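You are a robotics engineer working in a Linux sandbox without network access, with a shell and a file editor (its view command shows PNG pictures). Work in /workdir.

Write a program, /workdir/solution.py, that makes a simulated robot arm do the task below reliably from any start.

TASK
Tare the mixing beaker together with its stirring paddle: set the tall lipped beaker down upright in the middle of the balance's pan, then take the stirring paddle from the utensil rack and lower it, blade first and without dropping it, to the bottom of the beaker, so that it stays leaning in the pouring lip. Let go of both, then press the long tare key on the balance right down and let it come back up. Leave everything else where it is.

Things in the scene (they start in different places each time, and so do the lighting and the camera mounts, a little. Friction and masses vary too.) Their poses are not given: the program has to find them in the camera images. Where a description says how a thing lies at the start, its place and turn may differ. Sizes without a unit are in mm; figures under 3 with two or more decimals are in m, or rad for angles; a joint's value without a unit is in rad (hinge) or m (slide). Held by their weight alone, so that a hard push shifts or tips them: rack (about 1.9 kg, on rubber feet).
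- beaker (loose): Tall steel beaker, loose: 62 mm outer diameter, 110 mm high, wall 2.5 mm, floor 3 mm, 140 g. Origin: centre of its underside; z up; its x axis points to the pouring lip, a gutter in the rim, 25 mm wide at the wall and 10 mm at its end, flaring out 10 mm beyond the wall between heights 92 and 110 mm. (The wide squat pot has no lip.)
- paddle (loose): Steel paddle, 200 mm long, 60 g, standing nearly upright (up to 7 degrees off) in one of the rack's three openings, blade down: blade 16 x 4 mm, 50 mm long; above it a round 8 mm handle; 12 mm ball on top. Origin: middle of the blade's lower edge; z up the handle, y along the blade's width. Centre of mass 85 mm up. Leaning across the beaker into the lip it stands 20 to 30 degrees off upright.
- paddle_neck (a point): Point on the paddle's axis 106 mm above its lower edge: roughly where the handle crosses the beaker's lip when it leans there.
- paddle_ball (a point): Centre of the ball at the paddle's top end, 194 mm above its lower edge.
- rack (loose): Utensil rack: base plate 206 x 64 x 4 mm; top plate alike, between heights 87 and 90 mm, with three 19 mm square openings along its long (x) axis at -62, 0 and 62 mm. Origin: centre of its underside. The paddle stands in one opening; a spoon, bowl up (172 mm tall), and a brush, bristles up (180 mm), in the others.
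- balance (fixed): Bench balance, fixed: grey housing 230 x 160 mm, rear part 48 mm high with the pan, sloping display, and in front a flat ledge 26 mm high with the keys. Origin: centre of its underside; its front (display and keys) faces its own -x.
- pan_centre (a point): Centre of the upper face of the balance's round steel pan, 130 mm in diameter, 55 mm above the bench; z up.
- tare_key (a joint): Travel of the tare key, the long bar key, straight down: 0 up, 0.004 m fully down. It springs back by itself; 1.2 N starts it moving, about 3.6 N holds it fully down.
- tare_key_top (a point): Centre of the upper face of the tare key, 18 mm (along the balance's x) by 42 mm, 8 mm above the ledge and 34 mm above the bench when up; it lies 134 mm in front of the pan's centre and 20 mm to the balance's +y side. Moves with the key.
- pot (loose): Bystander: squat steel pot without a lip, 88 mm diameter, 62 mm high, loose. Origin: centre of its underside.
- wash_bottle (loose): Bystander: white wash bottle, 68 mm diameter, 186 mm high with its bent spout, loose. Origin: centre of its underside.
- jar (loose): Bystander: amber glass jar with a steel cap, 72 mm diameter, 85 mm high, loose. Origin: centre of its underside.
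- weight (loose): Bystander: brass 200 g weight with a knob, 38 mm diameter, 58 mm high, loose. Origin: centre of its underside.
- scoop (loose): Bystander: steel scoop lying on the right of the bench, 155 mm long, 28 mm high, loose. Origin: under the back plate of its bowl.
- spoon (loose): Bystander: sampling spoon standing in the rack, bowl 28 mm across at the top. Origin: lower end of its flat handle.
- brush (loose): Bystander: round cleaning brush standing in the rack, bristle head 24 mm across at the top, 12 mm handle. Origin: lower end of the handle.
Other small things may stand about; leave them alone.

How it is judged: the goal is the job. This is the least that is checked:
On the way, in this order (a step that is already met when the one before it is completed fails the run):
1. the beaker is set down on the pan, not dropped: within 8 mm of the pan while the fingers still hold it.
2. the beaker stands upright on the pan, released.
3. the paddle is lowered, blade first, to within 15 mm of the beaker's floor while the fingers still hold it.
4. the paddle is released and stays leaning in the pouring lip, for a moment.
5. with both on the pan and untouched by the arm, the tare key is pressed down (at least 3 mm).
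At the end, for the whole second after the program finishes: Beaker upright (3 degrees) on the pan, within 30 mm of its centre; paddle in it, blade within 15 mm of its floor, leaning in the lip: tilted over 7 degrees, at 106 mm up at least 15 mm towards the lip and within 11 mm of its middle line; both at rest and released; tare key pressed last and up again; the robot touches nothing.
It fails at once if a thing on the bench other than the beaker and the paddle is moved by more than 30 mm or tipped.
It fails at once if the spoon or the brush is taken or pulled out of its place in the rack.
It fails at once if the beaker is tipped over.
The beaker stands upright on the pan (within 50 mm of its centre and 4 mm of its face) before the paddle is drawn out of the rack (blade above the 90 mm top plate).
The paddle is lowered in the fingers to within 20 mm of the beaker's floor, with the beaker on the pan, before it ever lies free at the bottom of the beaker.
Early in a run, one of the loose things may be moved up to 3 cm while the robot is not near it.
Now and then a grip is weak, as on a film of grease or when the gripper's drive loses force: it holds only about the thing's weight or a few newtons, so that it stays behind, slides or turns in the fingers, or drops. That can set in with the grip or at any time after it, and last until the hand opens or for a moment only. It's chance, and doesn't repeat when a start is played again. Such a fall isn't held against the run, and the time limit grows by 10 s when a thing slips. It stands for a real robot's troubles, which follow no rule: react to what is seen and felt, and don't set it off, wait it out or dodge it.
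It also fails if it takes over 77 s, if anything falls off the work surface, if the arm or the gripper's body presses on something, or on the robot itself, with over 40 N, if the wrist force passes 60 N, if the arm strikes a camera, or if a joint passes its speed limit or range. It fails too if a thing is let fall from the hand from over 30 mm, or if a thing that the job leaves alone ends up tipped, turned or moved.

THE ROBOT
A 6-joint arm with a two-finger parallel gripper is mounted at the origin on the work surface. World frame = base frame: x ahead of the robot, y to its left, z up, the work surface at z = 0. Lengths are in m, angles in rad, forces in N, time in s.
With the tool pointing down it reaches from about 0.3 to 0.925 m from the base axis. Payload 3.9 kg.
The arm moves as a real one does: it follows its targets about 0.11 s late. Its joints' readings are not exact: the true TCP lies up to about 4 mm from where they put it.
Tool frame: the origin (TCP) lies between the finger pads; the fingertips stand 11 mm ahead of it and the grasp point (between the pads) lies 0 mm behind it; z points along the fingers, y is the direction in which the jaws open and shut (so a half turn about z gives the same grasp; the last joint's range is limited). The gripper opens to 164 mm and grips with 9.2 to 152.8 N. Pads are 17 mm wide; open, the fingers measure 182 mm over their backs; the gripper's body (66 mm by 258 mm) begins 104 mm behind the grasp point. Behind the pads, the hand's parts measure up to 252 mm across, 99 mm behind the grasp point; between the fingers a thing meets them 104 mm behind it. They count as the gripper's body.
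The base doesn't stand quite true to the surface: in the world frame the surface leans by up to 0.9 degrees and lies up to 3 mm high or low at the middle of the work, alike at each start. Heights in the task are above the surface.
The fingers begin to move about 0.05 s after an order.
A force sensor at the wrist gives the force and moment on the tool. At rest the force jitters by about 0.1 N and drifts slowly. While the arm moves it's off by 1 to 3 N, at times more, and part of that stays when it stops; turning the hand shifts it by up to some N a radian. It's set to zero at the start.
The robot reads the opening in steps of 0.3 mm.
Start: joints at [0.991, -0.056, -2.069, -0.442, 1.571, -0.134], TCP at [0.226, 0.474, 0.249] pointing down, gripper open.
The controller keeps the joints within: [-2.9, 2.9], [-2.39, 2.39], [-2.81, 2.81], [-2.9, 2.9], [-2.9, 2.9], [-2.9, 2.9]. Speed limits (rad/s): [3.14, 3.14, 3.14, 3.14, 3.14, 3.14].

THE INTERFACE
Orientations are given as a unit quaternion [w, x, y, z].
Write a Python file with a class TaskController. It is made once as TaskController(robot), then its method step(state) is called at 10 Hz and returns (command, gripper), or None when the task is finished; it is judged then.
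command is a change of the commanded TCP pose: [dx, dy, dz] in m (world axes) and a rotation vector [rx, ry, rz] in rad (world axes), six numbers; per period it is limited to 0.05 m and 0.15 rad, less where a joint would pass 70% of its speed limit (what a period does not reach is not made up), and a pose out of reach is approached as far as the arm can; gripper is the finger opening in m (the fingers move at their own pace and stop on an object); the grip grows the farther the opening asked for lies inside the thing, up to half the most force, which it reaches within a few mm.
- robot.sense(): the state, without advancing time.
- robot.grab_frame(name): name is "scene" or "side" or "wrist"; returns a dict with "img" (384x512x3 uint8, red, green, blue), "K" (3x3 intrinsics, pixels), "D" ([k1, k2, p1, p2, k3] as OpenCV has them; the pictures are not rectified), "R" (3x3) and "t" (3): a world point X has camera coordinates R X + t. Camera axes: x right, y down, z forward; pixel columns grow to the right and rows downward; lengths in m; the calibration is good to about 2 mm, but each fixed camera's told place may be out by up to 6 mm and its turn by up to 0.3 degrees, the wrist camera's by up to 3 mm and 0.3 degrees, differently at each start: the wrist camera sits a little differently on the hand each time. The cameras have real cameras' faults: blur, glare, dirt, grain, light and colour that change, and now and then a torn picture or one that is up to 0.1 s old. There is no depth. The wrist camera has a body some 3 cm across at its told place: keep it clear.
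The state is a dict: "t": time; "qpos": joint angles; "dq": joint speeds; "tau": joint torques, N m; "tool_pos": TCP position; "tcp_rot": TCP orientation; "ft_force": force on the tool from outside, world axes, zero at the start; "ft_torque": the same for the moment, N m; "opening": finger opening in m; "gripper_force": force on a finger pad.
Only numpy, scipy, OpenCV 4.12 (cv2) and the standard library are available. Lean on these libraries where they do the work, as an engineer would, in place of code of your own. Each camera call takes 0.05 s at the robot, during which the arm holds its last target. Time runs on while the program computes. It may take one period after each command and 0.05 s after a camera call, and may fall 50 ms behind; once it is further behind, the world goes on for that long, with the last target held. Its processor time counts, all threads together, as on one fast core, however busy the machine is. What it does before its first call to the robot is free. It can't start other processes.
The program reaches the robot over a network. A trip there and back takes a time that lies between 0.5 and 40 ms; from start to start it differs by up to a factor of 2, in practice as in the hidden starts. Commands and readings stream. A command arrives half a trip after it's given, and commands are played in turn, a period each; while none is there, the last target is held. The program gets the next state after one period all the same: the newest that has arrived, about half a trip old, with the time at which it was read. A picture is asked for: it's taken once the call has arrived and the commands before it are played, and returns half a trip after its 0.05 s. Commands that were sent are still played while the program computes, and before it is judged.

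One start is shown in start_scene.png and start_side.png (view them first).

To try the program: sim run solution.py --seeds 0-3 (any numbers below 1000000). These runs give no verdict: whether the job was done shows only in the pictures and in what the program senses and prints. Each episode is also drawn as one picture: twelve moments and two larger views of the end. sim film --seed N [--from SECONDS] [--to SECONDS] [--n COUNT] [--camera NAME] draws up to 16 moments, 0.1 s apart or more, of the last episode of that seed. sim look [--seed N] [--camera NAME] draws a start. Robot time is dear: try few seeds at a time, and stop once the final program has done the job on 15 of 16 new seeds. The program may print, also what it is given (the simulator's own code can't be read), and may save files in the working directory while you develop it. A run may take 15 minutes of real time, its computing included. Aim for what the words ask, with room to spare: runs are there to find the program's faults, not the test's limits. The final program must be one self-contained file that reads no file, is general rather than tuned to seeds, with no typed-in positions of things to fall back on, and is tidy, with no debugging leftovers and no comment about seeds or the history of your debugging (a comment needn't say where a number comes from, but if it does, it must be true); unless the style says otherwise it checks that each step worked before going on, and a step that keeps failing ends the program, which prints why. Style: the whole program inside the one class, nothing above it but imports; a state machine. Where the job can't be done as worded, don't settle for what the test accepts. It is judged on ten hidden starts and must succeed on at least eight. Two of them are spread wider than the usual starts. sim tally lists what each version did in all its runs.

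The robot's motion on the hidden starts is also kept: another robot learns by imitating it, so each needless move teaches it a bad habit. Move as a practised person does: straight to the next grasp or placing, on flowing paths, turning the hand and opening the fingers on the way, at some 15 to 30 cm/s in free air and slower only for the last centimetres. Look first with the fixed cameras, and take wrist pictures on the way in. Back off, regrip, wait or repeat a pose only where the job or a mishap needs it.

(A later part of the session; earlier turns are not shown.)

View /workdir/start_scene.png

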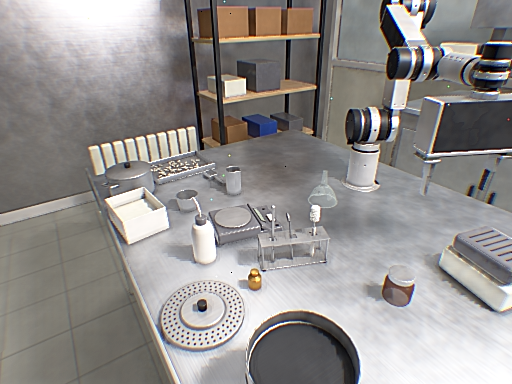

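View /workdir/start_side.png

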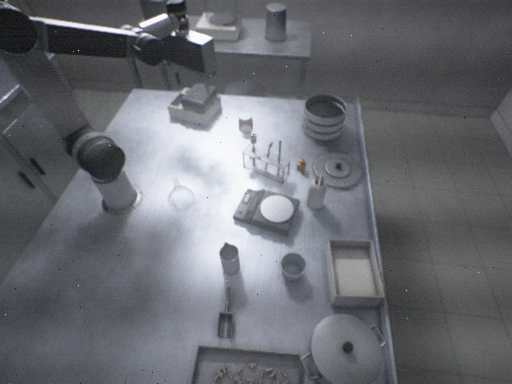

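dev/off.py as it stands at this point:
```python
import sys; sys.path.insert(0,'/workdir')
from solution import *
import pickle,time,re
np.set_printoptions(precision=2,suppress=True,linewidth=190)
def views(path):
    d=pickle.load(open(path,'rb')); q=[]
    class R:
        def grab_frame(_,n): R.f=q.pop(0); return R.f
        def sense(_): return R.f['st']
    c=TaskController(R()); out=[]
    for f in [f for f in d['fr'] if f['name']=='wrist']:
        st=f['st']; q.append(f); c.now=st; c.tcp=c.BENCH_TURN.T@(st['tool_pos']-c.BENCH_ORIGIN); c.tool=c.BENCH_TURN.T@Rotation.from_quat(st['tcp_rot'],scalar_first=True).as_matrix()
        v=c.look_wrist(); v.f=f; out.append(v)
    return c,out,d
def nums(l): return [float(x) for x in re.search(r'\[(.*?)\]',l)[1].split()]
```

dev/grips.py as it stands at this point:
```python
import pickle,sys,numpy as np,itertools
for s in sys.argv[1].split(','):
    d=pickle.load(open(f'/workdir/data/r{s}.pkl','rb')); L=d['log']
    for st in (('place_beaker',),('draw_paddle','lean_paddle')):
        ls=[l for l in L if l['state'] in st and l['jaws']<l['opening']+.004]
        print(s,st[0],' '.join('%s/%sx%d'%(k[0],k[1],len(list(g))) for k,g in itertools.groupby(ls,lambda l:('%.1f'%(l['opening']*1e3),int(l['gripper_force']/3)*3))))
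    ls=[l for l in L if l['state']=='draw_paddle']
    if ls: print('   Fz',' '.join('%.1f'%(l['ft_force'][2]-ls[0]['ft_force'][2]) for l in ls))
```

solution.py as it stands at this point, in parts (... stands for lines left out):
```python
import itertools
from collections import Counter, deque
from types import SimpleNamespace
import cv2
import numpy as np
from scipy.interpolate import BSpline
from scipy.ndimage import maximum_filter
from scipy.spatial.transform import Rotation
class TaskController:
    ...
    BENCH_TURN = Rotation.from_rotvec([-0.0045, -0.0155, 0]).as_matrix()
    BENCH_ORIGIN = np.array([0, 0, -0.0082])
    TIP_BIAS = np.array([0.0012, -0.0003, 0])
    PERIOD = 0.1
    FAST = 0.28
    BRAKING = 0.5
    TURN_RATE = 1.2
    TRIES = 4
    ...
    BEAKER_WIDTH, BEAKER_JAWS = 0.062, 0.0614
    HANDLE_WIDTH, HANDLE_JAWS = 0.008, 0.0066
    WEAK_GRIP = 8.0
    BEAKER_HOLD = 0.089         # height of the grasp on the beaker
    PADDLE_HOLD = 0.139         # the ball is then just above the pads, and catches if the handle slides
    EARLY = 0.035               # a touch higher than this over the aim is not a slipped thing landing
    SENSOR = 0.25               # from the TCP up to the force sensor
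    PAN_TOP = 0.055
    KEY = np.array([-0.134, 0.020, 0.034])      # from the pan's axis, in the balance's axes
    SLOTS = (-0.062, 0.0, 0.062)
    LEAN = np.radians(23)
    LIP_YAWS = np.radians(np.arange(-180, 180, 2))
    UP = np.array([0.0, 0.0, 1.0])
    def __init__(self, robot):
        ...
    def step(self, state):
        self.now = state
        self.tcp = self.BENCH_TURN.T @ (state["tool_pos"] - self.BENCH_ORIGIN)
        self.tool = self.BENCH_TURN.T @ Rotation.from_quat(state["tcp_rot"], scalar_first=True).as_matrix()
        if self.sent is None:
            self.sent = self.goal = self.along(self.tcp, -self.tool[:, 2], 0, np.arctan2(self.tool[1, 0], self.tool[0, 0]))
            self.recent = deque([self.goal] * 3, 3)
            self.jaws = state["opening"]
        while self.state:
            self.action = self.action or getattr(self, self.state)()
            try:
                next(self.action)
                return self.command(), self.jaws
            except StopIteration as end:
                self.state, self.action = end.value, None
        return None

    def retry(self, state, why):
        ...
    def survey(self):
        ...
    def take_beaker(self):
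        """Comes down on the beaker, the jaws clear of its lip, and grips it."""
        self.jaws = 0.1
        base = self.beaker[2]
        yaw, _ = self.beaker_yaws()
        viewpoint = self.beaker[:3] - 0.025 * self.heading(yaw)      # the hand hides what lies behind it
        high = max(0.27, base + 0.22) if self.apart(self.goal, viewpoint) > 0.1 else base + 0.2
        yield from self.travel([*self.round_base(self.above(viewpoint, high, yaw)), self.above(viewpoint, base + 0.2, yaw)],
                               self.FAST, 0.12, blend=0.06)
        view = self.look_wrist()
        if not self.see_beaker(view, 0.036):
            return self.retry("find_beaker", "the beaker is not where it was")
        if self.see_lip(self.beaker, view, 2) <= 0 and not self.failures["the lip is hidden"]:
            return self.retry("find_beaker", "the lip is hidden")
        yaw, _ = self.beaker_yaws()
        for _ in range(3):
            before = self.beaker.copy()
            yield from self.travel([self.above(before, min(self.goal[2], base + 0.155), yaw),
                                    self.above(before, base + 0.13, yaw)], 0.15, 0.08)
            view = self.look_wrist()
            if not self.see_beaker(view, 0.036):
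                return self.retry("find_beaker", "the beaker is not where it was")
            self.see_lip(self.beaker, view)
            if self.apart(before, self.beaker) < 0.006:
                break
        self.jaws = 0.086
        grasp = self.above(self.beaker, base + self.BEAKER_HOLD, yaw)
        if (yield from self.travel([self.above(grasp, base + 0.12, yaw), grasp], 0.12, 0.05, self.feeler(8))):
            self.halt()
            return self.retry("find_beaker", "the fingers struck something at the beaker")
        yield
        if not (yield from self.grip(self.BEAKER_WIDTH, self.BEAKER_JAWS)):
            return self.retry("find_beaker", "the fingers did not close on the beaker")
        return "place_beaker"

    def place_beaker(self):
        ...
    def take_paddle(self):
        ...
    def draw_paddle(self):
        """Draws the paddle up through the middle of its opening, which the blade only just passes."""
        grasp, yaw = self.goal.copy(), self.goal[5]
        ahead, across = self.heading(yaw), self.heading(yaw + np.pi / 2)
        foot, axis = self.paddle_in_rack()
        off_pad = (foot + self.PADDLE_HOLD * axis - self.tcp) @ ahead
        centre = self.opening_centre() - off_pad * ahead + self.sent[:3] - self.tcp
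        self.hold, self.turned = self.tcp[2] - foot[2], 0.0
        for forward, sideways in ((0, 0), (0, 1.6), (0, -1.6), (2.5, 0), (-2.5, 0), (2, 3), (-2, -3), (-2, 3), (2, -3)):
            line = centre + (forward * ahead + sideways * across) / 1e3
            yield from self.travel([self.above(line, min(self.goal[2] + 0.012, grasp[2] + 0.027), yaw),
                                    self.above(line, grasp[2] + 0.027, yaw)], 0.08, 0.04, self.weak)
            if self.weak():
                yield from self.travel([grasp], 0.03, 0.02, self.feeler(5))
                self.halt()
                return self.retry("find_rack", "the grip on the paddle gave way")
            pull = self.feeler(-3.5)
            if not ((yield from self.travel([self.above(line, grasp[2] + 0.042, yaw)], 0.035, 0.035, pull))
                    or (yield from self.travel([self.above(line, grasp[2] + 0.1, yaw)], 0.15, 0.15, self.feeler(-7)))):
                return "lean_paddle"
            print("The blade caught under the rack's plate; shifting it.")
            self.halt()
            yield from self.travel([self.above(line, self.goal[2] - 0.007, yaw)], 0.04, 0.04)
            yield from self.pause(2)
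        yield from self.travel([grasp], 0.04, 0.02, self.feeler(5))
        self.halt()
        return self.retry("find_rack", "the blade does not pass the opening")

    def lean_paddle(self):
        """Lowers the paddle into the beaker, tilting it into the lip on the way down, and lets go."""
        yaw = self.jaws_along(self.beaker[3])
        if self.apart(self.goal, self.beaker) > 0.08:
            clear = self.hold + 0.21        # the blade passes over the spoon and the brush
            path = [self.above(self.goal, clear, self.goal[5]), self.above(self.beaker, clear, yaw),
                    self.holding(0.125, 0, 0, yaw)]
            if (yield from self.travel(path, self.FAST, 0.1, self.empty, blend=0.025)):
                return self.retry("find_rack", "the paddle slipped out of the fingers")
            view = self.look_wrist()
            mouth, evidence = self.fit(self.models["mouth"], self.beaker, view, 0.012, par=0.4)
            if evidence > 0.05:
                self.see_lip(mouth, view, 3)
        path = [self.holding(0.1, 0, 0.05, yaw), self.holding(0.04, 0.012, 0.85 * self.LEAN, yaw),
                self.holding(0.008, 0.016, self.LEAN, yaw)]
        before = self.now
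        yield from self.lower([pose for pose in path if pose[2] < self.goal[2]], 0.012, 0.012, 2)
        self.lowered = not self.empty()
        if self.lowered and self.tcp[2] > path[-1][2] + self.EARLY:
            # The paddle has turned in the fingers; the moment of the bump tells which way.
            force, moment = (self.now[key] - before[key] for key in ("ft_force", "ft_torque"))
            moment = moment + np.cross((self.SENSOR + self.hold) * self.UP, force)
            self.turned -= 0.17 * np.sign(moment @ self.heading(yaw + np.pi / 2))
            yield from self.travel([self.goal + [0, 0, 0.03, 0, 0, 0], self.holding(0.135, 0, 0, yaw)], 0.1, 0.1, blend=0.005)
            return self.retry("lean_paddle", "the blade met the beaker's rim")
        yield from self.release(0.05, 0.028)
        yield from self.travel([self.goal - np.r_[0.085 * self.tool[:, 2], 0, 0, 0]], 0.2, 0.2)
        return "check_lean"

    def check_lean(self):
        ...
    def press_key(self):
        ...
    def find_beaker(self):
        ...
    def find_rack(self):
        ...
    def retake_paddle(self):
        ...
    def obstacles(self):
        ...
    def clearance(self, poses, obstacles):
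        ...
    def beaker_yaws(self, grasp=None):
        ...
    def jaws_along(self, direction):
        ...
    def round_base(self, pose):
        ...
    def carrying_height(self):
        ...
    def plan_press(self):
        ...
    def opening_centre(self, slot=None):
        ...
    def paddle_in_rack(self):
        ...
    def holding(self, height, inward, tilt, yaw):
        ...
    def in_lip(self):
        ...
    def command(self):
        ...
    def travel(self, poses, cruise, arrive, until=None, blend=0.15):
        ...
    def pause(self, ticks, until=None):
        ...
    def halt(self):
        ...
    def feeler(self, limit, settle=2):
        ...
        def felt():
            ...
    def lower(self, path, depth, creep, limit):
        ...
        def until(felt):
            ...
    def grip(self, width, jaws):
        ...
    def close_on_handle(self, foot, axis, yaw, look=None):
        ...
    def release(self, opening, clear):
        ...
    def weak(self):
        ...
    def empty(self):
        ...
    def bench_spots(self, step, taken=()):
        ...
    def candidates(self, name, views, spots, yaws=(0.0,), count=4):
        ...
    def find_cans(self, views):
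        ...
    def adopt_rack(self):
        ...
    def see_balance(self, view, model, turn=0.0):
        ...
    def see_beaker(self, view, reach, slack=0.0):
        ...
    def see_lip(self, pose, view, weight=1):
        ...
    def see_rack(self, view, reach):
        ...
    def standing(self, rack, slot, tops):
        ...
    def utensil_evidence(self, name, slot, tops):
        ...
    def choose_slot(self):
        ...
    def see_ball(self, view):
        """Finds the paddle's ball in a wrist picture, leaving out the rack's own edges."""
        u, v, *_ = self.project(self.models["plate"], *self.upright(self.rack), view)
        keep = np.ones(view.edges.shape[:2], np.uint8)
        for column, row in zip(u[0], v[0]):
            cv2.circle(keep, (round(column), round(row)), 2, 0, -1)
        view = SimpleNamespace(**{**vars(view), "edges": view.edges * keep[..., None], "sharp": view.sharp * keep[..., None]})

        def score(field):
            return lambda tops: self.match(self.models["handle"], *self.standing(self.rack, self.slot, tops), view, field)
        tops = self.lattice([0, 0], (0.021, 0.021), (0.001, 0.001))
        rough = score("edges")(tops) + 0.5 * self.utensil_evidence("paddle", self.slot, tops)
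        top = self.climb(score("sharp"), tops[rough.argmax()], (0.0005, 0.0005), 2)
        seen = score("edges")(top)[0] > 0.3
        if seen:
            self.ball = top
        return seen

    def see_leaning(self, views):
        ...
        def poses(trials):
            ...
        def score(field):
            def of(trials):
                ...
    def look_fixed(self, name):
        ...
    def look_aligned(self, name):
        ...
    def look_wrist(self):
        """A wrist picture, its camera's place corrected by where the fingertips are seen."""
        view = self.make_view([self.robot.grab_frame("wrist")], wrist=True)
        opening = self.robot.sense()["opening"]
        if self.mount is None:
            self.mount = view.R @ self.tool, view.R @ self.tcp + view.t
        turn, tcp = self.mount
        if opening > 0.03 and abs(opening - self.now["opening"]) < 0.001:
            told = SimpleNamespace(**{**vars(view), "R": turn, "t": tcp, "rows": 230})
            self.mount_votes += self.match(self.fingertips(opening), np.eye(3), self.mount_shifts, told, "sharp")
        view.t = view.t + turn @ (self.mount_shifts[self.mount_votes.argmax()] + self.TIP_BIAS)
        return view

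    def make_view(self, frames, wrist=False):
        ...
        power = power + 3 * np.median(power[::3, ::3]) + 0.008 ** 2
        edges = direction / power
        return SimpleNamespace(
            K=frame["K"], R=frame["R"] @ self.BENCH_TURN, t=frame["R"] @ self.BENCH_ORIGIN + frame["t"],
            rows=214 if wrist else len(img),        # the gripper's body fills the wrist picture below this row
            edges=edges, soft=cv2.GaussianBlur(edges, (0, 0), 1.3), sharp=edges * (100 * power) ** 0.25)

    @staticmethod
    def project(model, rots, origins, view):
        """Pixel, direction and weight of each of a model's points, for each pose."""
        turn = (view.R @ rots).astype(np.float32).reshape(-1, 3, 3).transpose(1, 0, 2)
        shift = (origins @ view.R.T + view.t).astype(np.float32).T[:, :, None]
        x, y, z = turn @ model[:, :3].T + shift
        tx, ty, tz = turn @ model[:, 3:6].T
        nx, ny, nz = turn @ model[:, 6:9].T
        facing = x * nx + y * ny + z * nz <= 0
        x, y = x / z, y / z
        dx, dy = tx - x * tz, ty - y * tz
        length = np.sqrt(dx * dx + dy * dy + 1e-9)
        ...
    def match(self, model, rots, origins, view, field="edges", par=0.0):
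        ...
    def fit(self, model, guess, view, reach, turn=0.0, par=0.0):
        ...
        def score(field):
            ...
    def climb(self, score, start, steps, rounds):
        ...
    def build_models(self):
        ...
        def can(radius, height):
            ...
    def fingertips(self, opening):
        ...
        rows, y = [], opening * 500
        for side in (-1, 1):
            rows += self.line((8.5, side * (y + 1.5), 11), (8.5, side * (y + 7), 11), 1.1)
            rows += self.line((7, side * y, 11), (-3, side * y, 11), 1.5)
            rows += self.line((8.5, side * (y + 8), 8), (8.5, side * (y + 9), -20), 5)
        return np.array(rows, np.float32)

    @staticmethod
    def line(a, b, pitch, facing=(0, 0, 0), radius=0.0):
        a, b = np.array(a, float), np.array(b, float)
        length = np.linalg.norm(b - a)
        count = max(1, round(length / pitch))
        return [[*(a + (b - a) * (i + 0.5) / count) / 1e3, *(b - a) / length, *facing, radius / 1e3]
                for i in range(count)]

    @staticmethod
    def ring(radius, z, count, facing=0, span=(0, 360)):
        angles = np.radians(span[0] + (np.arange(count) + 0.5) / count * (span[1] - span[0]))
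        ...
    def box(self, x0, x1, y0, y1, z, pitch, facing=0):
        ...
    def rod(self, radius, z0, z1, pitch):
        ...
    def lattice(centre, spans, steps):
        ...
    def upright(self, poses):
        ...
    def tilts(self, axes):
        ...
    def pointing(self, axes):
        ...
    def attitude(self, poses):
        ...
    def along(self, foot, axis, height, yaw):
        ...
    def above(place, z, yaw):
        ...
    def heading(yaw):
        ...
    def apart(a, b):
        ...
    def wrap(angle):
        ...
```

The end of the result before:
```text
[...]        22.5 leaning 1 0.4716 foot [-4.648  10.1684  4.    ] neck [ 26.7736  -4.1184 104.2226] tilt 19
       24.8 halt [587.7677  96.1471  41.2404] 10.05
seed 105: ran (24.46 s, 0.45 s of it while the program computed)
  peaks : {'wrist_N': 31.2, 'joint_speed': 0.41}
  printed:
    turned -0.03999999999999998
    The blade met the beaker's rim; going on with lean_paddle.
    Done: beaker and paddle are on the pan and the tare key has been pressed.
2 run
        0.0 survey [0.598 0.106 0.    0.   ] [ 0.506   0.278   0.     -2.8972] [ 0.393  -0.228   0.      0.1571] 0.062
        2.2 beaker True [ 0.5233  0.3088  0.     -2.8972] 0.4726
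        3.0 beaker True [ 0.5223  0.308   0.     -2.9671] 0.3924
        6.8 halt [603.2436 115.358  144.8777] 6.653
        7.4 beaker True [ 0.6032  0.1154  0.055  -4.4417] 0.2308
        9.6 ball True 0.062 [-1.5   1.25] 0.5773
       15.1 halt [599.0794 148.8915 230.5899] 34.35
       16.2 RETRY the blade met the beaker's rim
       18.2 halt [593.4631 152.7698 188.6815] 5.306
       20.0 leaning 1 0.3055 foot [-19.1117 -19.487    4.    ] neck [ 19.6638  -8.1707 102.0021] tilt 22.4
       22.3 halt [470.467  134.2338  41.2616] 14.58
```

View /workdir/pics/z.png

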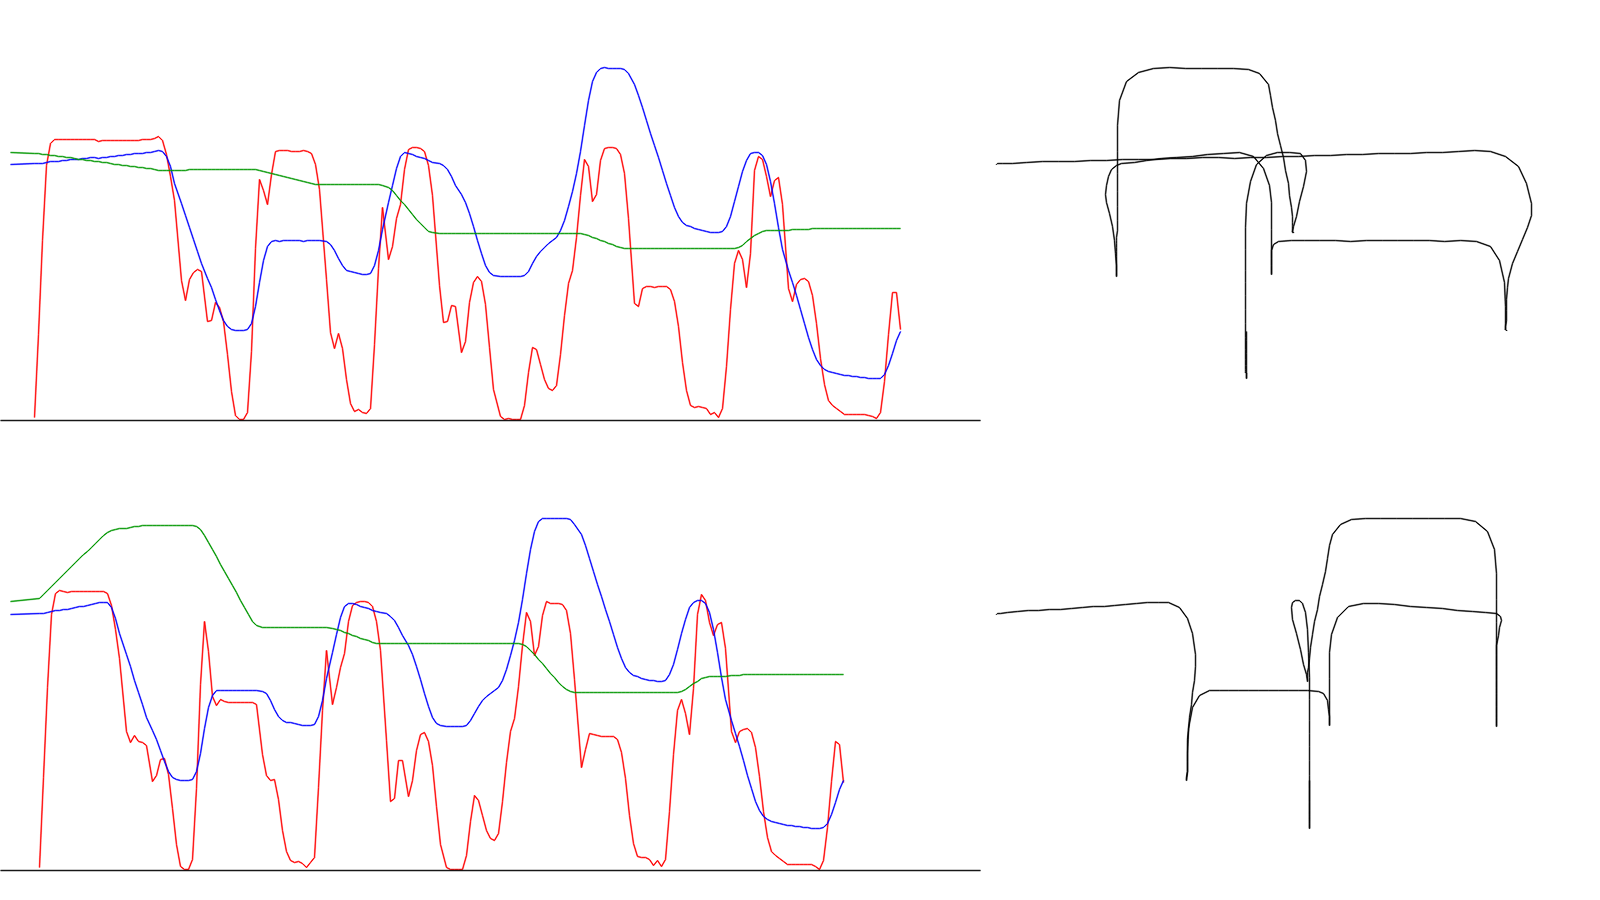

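```bash
cd /workdir; python3 - <<'E'
s=open('solution.py').read()
def rep(a,b):
    global s
    assert s.count(a)==1,a
    s=s.replace(a,b)
rep('''            if (yield from self.travel(path, self.FAST, 0.1, self.empty, blend=0.025)):
''','''            yield from self.travel(path, self.FAST, 0.1, self.empty, blend=0.025)
            if self.empty() and self.apart(self.tcp, self.beaker) > 0.04:
''')
rep('''            self.sent = self.goal = self.along(self.tcp, -self.tool[:, 2], 0, np.arctan2(self.tool[1, 0], self.tool[0, 0]))
''','''            yaw = np.arctan2(self.tool[1, 0], self.tool[0, 0])
            self.sent = self.goal = self.along(self.tcp, -self.tool[:, 2], 0, yaw)
''')
rep('''        yield from self.travel([*self.round_base(self.above(viewpoint, high, yaw)), self.above(viewpoint, base + 0.2, yaw)],
                               self.FAST, 0.12, blend=0.06)''','''        path = [*self.round_base(self.above(viewpoint, high, yaw)), self.above(viewpoint, base + 0.2, yaw)]
        yield from self.travel(path, self.FAST, 0.12, blend=0.06)''')
rep('''            yield from self.travel([self.goal + [0, 0, 0.03, 0, 0, 0], self.holding(0.135, 0, 0, yaw)], 0.1, 0.1, blend=0.005)
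''','''            path = [self.goal + [0, 0, 0.03, 0, 0, 0], self.holding(0.135, 0, 0, yaw)]
            yield from self.travel(path, 0.1, 0.1, blend=0.005)
''')
rep('''        view = SimpleNamespace(**{**vars(view), "edges": view.edges * keep[..., None], "sharp": view.sharp * keep[..., None]})
''','''        view = self.altered(view, edges=view.edges * keep[..., None], sharp=view.sharp * keep[..., None])
        handle = self.models["handle"]
''')
rep('self.match(self.models["handle"], *self.standing','self.match(handle, *self.standing')
rep('SimpleNamespace(**{**vars(view), "R": turn, "t": tcp, "rows": 230})','self.altered(view, R=turn, t=tcp, rows=230)')
rep('''    @staticmethod
    def project(''','''    @staticmethod
    def altered(view, **changes):
        return SimpleNamespace(**{**vars(view), **changes})

    @staticmethod
    def project(''')
rep('''        for forward, sideways in ((0, 0), (0, 1.6), (0, -1.6), (2.5, 0), (-2.5, 0), (2, 3), (-2, -3), (-2, 3), (2, -3)):
''','''        for forward, sideways in self.NUDGES:
''')
rep("    LEAN =","    NUDGES = ((0, 0), (0, 1.6), (0, -1.6), (2.5, 0), (-2.5, 0), (2, 3), (-2, -3), (-2, 3), (2, -3))     # mm\n    LEAN =")
rep('''            pull = self.feeler(-3.5)
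            if not ((yield from self.travel([self.above(line, grasp[2] + 0.042, yaw)], 0.035, 0.035, pull))
                    or (yield from self.travel([self.above(line, grasp[2] + 0.1, yaw)], 0.15, 0.15, self.feeler(-7)))):
''','''            through, out = (self.above(line, grasp[2] + lift, yaw) for lift in (0.042, 0.1))
            caught = ((yield from self.travel([through], 0.035, 0.035, self.feeler(-3.5)))
                      or (yield from self.travel([out], 0.15, 0.15, self.feeler(-7))))
            if not caught:
''')
open('solution.py','w').write(s)
E
awk 'length>120{print FILENAME": "FNR": "length}' solution.py; sed -n 1,345p solution.py
cat > dev/t9.py <<'E'
from off import *
for s in range(200,212):
    d=pickle.load(open(f'/workdir/data/r{s}.pkl','rb')); F=d['fr']
    q={n:[f for f in F if f['name']==n] for n in('scene','side','wrist')}
    class R:
        def grab_frame(_,n): return q[n].pop(0)
        def sense(_): return F[0]['st']
    last={n:q[n][-1] for n in q}; c=TaskController(R()); c.step(F[0]['st']); out=[]
    for n,p in [('rack',c.rack)]+[(k,v) for k,v in c.cans.items() if k!='beaker']:
        r=[]
        for v0,nm in zip(c.fixed_views,('scene','side')):
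            a,ea=c.fit(c.models[n],p,v0,.009,.04*(n=='rack')); b,eb=c.fit(c.models[n],a,c.make_view([last[nm]]),.03,.08*(n=='rack'))
            r.append((eb/ea,c.apart(a,b)*1e3))
        out.append('%s %.1f'%(n,max(r)[1]))
    print(s,out)
E
python3 dev/t9.py
```

```text
solution.py: 398: 121
solution.py: 688: 122
import itertools
from collections import Counter, deque
from types import SimpleNamespace

import cv2
import numpy as np
from scipy.interpolate import BSpline
from scipy.ndimage import maximum_filter
from scipy.spatial.transform import Rotation


class TaskController:
    """Puts the beaker on the balance, leans the paddle in its lip and presses the tare key.

    A state machine: each state is a generator that yields once per control period and returns
    the name of the next state, or None to end.

        survey -> take_beaker -> place_beaker -> take_paddle -> draw_paddle
               -> lean_paddle -> check_lean -> press_key
        after a mishap: find_beaker, find_rack, retake_paddle

    Things are found by matching wire models with the edges in the pictures. Everything is in the
    bench frame (z = 0 on the surface). A thing's pose is [x, y, z, yaw]; the hand's pose is
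    [x, y, z, tilt about x, tilt about y, yaw], with no tilt when it points straight down.
    """

    # Calibration of the cell: the surface in the world frame, measured by touch, and the offset
    # of the fingertips' outline in the wrist picture from where their model puts it.
    BENCH_TURN = Rotation.from_rotvec([-0.0045, -0.0155, 0]).as_matrix()
    BENCH_ORIGIN = np.array([0, 0, -0.0082])
    TIP_BIAS = np.array([0.0012, -0.0003, 0])

    PERIOD = 0.1
    FAST = 0.28
    BRAKING = 0.5
    TURN_RATE = 1.2
    TRIES = 4

    # The fingers are asked a little inside a thing, for a grip of some 20 N: it then slides in
    # them before a bump can overload the wrist.
    BEAKER_WIDTH, BEAKER_JAWS = 0.062, 0.0614
    HANDLE_WIDTH, HANDLE_JAWS = 0.008, 0.0066
    WEAK_GRIP = 8.0
    BEAKER_HOLD = 0.089         # height of the grasp on the beaker
    PADDLE_HOLD = 0.139         # the ball is then just above the pads, and catches if the handle slides
    EARLY = 0.035               # a touch higher than this over the aim is not a slipped thing landing
    SENSOR = 0.25               # from the TCP up to the force sensor
    PAN_TOP = 0.055
    KEY = np.array([-0.134, 0.020, 0.034])      # from the pan's axis, in the balance's axes
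    SLOTS = (-0.062, 0.0, 0.062)
    NUDGES = ((0, 0), (0, 1.6), (0, -1.6), (2.5, 0), (-2.5, 0), (2, 3), (-2, -3), (-2, 3), (2, -3))     # mm
    LEAN = np.radians(23)
    LIP_YAWS = np.radians(np.arange(-180, 180, 2))
    UP = np.array([0.0, 0.0, 1.0])

    def __init__(self, robot):
        self.robot = robot
        self.models = self.build_models()
        self.state, self.action = "survey", None
        self.failures = Counter()
        self.empty_spots = []
        self.sent = None
        self.mount = None
        self.mount_shifts = self.lattice([-0.001, 0, 0], (0.006, 0.006, 0), (0.0003, 0.0003, 0))
        self.mount_votes = -np.linalg.norm(self.mount_shifts, axis=1)

    def step(self, state):
        self.now = state
        self.tcp = self.BENCH_TURN.T @ (state["tool_pos"] - self.BENCH_ORIGIN)
        self.tool = self.BENCH_TURN.T @ Rotation.from_quat(state["tcp_rot"], scalar_first=True).as_matrix()
        if self.sent is None:
            yaw = np.arctan2(self.tool[1, 0], self.tool[0, 0])
            self.sent = self.goal = self.along(self.tcp, -self.tool[:, 2], 0, yaw)
            self.recent = deque([self.goal] * 3, 3)
            self.jaws = state["opening"]
        while self.state:
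            self.action = self.action or getattr(self, self.state)()
            try:
                next(self.action)
                return self.command(), self.jaws
            except StopIteration as end:
                self.state, self.action = end.value, None
        return None

    def retry(self, state, why):
        """The state that deals with a failed step, or None if that step keeps failing."""
        self.failures[why] += 1
        if self.failures[why] >= self.TRIES:
            print(f"Giving up after {self.TRIES} tries: {why}.")
            return None
        print(f"{why.capitalize()}; going on with {state}.")
        return state

    # ------------------------------------------------------------------ states

    def survey(self):
        """Finds the balance, the beaker, the rack and the tall bystanders with the fixed cameras."""
        self.fixed_views = views = [self.look_fixed("scene"), self.look_fixed("side")]
        self.look_wrist()
        pans = np.array([c.pose for c in self.candidates("pan", views, self.bench_spots(0.008), count=3)])
        balance = self.candidates("balance", views, pans, np.radians(np.arange(-180, 180, 6)), 1)[0]
        self.balance, self.cans = balance.pose, self.find_cans(views)
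        if balance.score < 0.3 or "beaker" not in self.cans:
            yield
            return self.retry("survey", "the balance or the beaker is not to be seen")
        self.beaker = self.cans["beaker"].copy()
        self.lips = np.zeros(len(self.LIP_YAWS))
        for view in views:
            self.see_lip(self.fit(self.models["beaker"], self.beaker, view, 0.009)[0], view)
        taken = [(pose, 0.075) for pose in self.cans.values()] + [(self.balance, 0.12)]
        spots, yaws = self.bench_spots(0.011, taken), np.radians(np.arange(-90, 90, 9))
        self.racks = [c.pose for c in self.candidates("rack", views, spots, yaws, 6)]
        self.adopt_rack()
        return "take_beaker"

    def take_beaker(self):
        """Comes down on the beaker, the jaws clear of its lip, and grips it."""
        self.jaws = 0.1
        base = self.beaker[2]
        yaw, _ = self.beaker_yaws()
        viewpoint = self.beaker[:3] - 0.025 * self.heading(yaw)      # the hand hides what lies behind it
        high = max(0.27, base + 0.22) if self.apart(self.goal, viewpoint) > 0.1 else base + 0.2
        path = [*self.round_base(self.above(viewpoint, high, yaw)), self.above(viewpoint, base + 0.2, yaw)]
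        yield from self.travel(path, self.FAST, 0.12, blend=0.06)
        view = self.look_wrist()
        if not self.see_beaker(view, 0.036):
            return self.retry("find_beaker", "the beaker is not where it was")
        if self.see_lip(self.beaker, view, 2) <= 0 and not self.failures["the lip is hidden"]:
            return self.retry("find_beaker", "the lip is hidden")
        yaw, _ = self.beaker_yaws()
        for _ in range(3):
            before = self.beaker.copy()
            yield from self.travel([self.above(before, min(self.goal[2], base + 0.155), yaw),
                                    self.above(before, base + 0.13, yaw)], 0.15, 0.08)
            view = self.look_wrist()
            if not self.see_beaker(view, 0.036):
                return self.retry("find_beaker", "the beaker is not where it was")
            self.see_lip(self.beaker, view)
            if self.apart(before, self.beaker) < 0.006:
                break
        self.jaws = 0.086
        grasp = self.above(self.beaker, base + self.BEAKER_HOLD, yaw)
        if (yield from self.travel([self.above(grasp, base + 0.12, yaw), grasp], 0.12, 0.05, self.feeler(8))):
            self.halt()
            return self.retry("find_beaker", "the fingers struck something at the beaker")
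        yield
        if not (yield from self.grip(self.BEAKER_WIDTH, self.BEAKER_JAWS)):
            return self.retry("find_beaker", "the fingers did not close on the beaker")
        return "place_beaker"

    def place_beaker(self):
        """Carries the beaker over the pan, sets it down by feel and lets go."""
        start = self.goal.copy()
        _, yaw = self.beaker_yaws(start[5])
        lip = self.beaker[3] + yaw - start[5]
        carry = self.BEAKER_HOLD + self.carrying_height()
        seat = self.BEAKER_HOLD + self.PAN_TOP
        yield from self.travel([self.above(start, carry, start[5]), self.above(self.balance, carry, yaw)],
                               self.FAST, 0.1, self.empty, blend=0.025)
        if not self.empty():
            self.see_balance(self.look_wrist(), "balance")
            path = [self.above(self.balance, seat + height, yaw) for height in (0.02, 0.004)]
            yield from self.lower(path, 0.012, 0.008, 3)
        if self.empty():
            self.beaker = np.r_[self.tcp[:2], 0, self.beaker[3] + self.sent[5] - start[5]]
            self.halt()
            return self.retry("find_beaker", "the beaker slipped out of the fingers")
        self.beaker = np.r_[self.tcp[:2], self.PAN_TOP, lip]
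        self.lips = 1.5 * np.exp(-(self.wrap(self.LIP_YAWS - lip) / 0.3) ** 2)
        yield from self.release(0.086, 0.07)
        yield from self.travel([self.above(self.goal, 0.235, yaw)], self.FAST, 0.2)
        seen = self.see_beaker(self.look_wrist(), 0.015, 0.006) or self.see_beaker(self.look_wrist(), 0.036, 0.006)
        if not seen or self.apart(self.beaker, self.balance) > 0.015:
            return self.retry("find_beaker", "the beaker does not stand in the middle of the pan")
        return "take_paddle"

    def take_paddle(self):
        """Comes down along the paddle, the jaws across the rack, and grips it below the ball."""
        self.jaws = 0.044
        yaw = self.rack[3]
        viewpoint = self.opening_centre() - 0.03 * self.heading(yaw)
        yield from self.travel([self.above(self.goal, 0.27, self.goal[5]), self.above(viewpoint, 0.255, yaw)],
                               self.FAST, 0.1, blend=0.03)
        if not self.see_rack(self.look_wrist(), 0.036):
            return self.retry("find_rack", "the rack is not where it was")
        self.choose_slot()
        yaw = self.rack[3]
        foot, axis = self.paddle_in_rack()
        yield from self.travel([self.along(foot, axis, 0.24, yaw), self.along(foot, axis, 0.213, yaw)], 0.15, 0.06)
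        view = self.look_wrist()
        if not (self.see_rack(view, 0.009) and self.see_ball(view)):
            return self.retry("find_rack", "the paddle's ball is not to be seen")
        if not (yield from self.close_on_handle(*self.paddle_in_rack(), yaw, lambda v: self.see_rack(v, 0.003))):
            return self.retry("find_rack", "the fingers did not close on the paddle")
        return "draw_paddle"

    def draw_paddle(self):
        """Draws the paddle up through the middle of its opening, which the blade only just passes."""
        grasp, yaw = self.goal.copy(), self.goal[5]
        ahead, across = self.heading(yaw), self.heading(yaw + np.pi / 2)
        foot, axis = self.paddle_in_rack()
        off_pad = (foot + self.PADDLE_HOLD * axis - self.tcp) @ ahead
        centre = self.opening_centre() - off_pad * ahead + self.sent[:3] - self.tcp
        self.hold, self.turned = self.tcp[2] - foot[2], 0.0
        for forward, sideways in self.NUDGES:
            line = centre + (forward * ahead + sideways * across) / 1e3
            yield from self.travel([self.above(line, min(self.goal[2] + 0.012, grasp[2] + 0.027), yaw),
                                    self.above(line, grasp[2] + 0.027, yaw)], 0.08, 0.04, self.weak)
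            if self.weak():
                yield from self.travel([grasp], 0.03, 0.02, self.feeler(5))
                self.halt()
                return self.retry("find_rack", "the grip on the paddle gave way")
            through, out = (self.above(line, grasp[2] + lift, yaw) for lift in (0.042, 0.1))
            caught = ((yield from self.travel([through], 0.035, 0.035, self.feeler(-3.5)))
                      or (yield from self.travel([out], 0.15, 0.15, self.feeler(-7))))
            if not caught:
                return "lean_paddle"
            print("The blade caught under the rack's plate; shifting it.")
            self.halt()
            yield from self.travel([self.above(line, self.goal[2] - 0.007, yaw)], 0.04, 0.04)
            yield from self.pause(2)
        yield from self.travel([grasp], 0.04, 0.02, self.feeler(5))
        self.halt()
        return self.retry("find_rack", "the blade does not pass the opening")

    def lean_paddle(self):
        """Lowers the paddle into the beaker, tilting it into the lip on the way down, and lets go."""
        yaw = self.jaws_along(self.beaker[3])
        if self.apart(self.goal, self.beaker) > 0.08:
            clear = self.hold + 0.21        # the blade passes over the spoon and the brush
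            path = [self.above(self.goal, clear, self.goal[5]), self.above(self.beaker, clear, yaw),
                    self.holding(0.125, 0, 0, yaw)]
            yield from self.travel(path, self.FAST, 0.1, self.empty, blend=0.025)
            if self.empty() and self.apart(self.tcp, self.beaker) > 0.04:
                return self.retry("find_rack", "the paddle slipped out of the fingers")
            view = self.look_wrist()
            mouth, evidence = self.fit(self.models["mouth"], self.beaker, view, 0.012, par=0.4)
            if evidence > 0.05:
                self.see_lip(mouth, view, 3)
        path = [self.holding(0.1, 0, 0.05, yaw), self.holding(0.04, 0.012, 0.85 * self.LEAN, yaw),
                self.holding(0.008, 0.016, self.LEAN, yaw)]
        before = self.now
        yield from self.lower([pose for pose in path if pose[2] < self.goal[2]], 0.012, 0.012, 2)
        self.lowered = not self.empty()
        if self.lowered and self.tcp[2] > path[-1][2] + self.EARLY:
            # The paddle has turned in the fingers; the moment of the bump tells which way.
            force, moment = (self.now[key] - before[key] for key in ("ft_force", "ft_torque"))
            moment = moment + np.cross((self.SENSOR + self.hold) * self.UP, force)
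            self.turned -= 0.17 * np.sign(moment @ self.heading(yaw + np.pi / 2))
            path = [self.goal + [0, 0, 0.03, 0, 0, 0], self.holding(0.135, 0, 0, yaw)]
            yield from self.travel(path, 0.1, 0.1, blend=0.005)
            return self.retry("lean_paddle", "the blade met the beaker's rim")
        yield from self.release(0.05, 0.028)
        yield from self.travel([self.goal - np.r_[0.085 * self.tool[:, 2], 0, 0, 0]], 0.2, 0.2)
        return "check_lean"

    def check_lean(self):
        """On the way to the key, checks that the paddle leans in the lip."""
        viewpoint = self.plan_press() + [0, 0, 0.09, 0, 0, 0]
        self.jaws = 0.0
        yield from self.travel([np.r_[viewpoint[:2], max(self.goal[2], 0.24), viewpoint[3:]], viewpoint],
                               self.FAST, 0.1, blend=0.05)
        view = self.look_wrist()
        self.see_balance(view, "pan_and_key", 0.08)
        if self.see_leaning([view]) > 0.18 and self.in_lip() and self.lowered:
            return "press_key"
        yield from self.pause(3)
        views = [self.look_wrist(), self.look_aligned("scene"), self.look_aligned("side")]
        self.see_balance(views[0], "pan_and_key", 0.08)
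        self.see_beaker(views[0], 0.02, 0.003)
        if self.see_leaning(views) < 0.25:
            return self.retry("find_rack", "the paddle is not in the beaker")
        if not self.lowered:
            return self.retry("retake_paddle", "the paddle fell into the beaker")
        return "press_key" if self.in_lip() else self.retry("retake_paddle", "the paddle does not lean in the lip")

    def press_key(self):
        """Presses the tare key to its stop with the closed fingers and lets it come up."""
        touch = self.plan_press()
        rise = np.array([0, 0, 1, 0, 0, 0])
        yield from self.travel([touch + 0.03 * rise, touch + 0.005 * rise], 0.15, 0.03, self.feeler(8))
        stop = self.feeler(5, 4)
        pressed = ((yield from self.travel([touch], 0.015, 0.015, stop))
                   or (yield from self.travel([touch - 0.009 * rise], 0.005, 0.005, stop)))
        depth = touch[2] - self.tcp[2]
        self.halt()
        yield
        yield from self.travel([touch + 0.05 * rise], 0.15, 0.1)
        yield from self.pause(2)
        if pressed and 0.0015 < depth < 0.007:
            print("Done: beaker and paddle are on the pan and the tare key has been pressed.")
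            return None
        self.see_balance(self.look_wrist(), "pan_and_key", 0.08)
        return self.retry("press_key", "the tare key did not go right down")

    def find_beaker(self):
        """Lets go, stands back and looks for the beaker on the bench and on the pan."""
        yaw = self.goal[5]
        yield from self.release(0.1, 0.07)
        viewpoint = self.beaker[:3] - 0.05 * self.heading(yaw)
        yield from self.travel([self.above(self.goal, max(self.goal[2], 0.25), yaw), self.above(viewpoint, 0.25, yaw)],
                               self.FAST, 0.1, blend=0.025)
        yield from self.pause(2)
        view = self.look_wrist()
        on_bench = self.fit(self.models["mouth"], np.r_[self.beaker[:2], 0, 0], view, 0.08, par=0.45)
        on_pan = self.fit(self.models["mouth"], np.r_[self.balance[:2], self.PAN_TOP, 0], view, 0.05, par=0.45)
        pose, evidence = max(on_bench, on_pan, key=lambda found: found[1])
        if evidence > 0:
            self.beaker[:3] = pose[:3]
            self.lips = 0.3 * np.cos(self.LIP_YAWS - self.beaker[3])
            self.see_lip(self.beaker, view, 3)
            return "take_beaker"
        self.empty_spots.append((self.beaker.copy(), 0.04))
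        cans = self.find_cans([self.look_fixed("scene"), self.look_fixed("side")])
        self.beaker[:3] = cans.get("beaker", self.beaker)[:3]
        return self.retry("find_beaker", "no upright beaker is to be seen")

    def find_rack(self):
        """Lets go, stands back and looks at the whole rack for the paddle."""
        yield from self.release(0.044, 0.02)
        viewpoint = self.above(self.rack[:3] - 0.05 * self.heading(self.rack[3]), 0.27, self.rack[3])
        yield from self.travel([self.above(self.goal, 0.27, self.goal[5]), viewpoint], self.FAST, 0.1, blend=0.02)
        yield from self.pause(2)
        if not self.see_rack(self.look_wrist(), 0.04):
            self.racks = [pose for pose in self.racks if self.apart(pose, self.rack) > 0.04] or self.racks
            self.adopt_rack()
            return self.retry("find_rack", "no rack is to be seen")
        self.rack_views = self.rack_views[:2] + self.rack_views[-1:] * 3
        self.choose_slot()
        return "take_paddle"

    def retake_paddle(self):
        """Grips a paddle that stands in the beaker but not in its lip, and stands it upright."""
        self.jaws = 0.05
        foot, axis = self.paddle
        yaw = self.jaws_along(np.arctan2(axis[1], axis[0]))
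        yield from self.travel([self.above(self.goal, 0.31, self.goal[5]), self.along(foot, axis, 0.28, yaw),
                                self.along(foot, axis, 0.22, yaw)], self.FAST, 0.1, blend=0.025)
        if (yield from self.close_on_handle(foot, axis, yaw)):
            self.hold, self.turned = self.PADDLE_HOLD, 0.0
            yield from self.travel([self.goal + [0, 0, 0.02, 0, 0, 0],
                                    self.above(self.beaker, self.PAN_TOP + self.hold + 0.05, yaw)], 0.1, 0.1)
            return "lean_paddle"
        yield from self.release(0.05, 0.028)
        yield from self.travel([self.along(foot, axis, 0.25, yaw)], 0.2, 0.2)
200 ['rack 2.2', 'pot 0.0', 'jar 5.3', 'bottle 1.3']
201 ['rack 1.0', 'jar 0.9', 'bottle 0.0', 'pot 0.0']
202 ['rack 1.3', 'pot 0.0', 'bottle 0.0', 'jar 0.4']
203 ['rack 0.9', 'pot 0.4', 'bottle 3.9', 'jar 14.1']
204 ['rack 1.6', 'bottle 0.0', 'jar 1.3', 'pot 0.0']
205 ['rack 1.3', 'pot 0.0', 'jar 0.0', 'bottle 0.0']
206 ['rack 0.5', 'jar 2.8', 'pot 2.3', 'bottle 1.0']
207 ['rack 6.2', 'pot 0.0', 'bottle 0.3', 'jar 0.3']
208 ['rack 0.0', 'pot 1.0', 'bottle 1.6', 'jar 33.7']
209 ['rack 4.1', 'jar 0.0', 'pot 1.3', 'bottle 3.2']
210 ['rack 0.6', 'jar 3.1', 'bottle 0.0', 'pot 6.4']
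211 ['rack 2.9', 'jar 2.8', 'bottle 0.0', 'pot 0.6']
```

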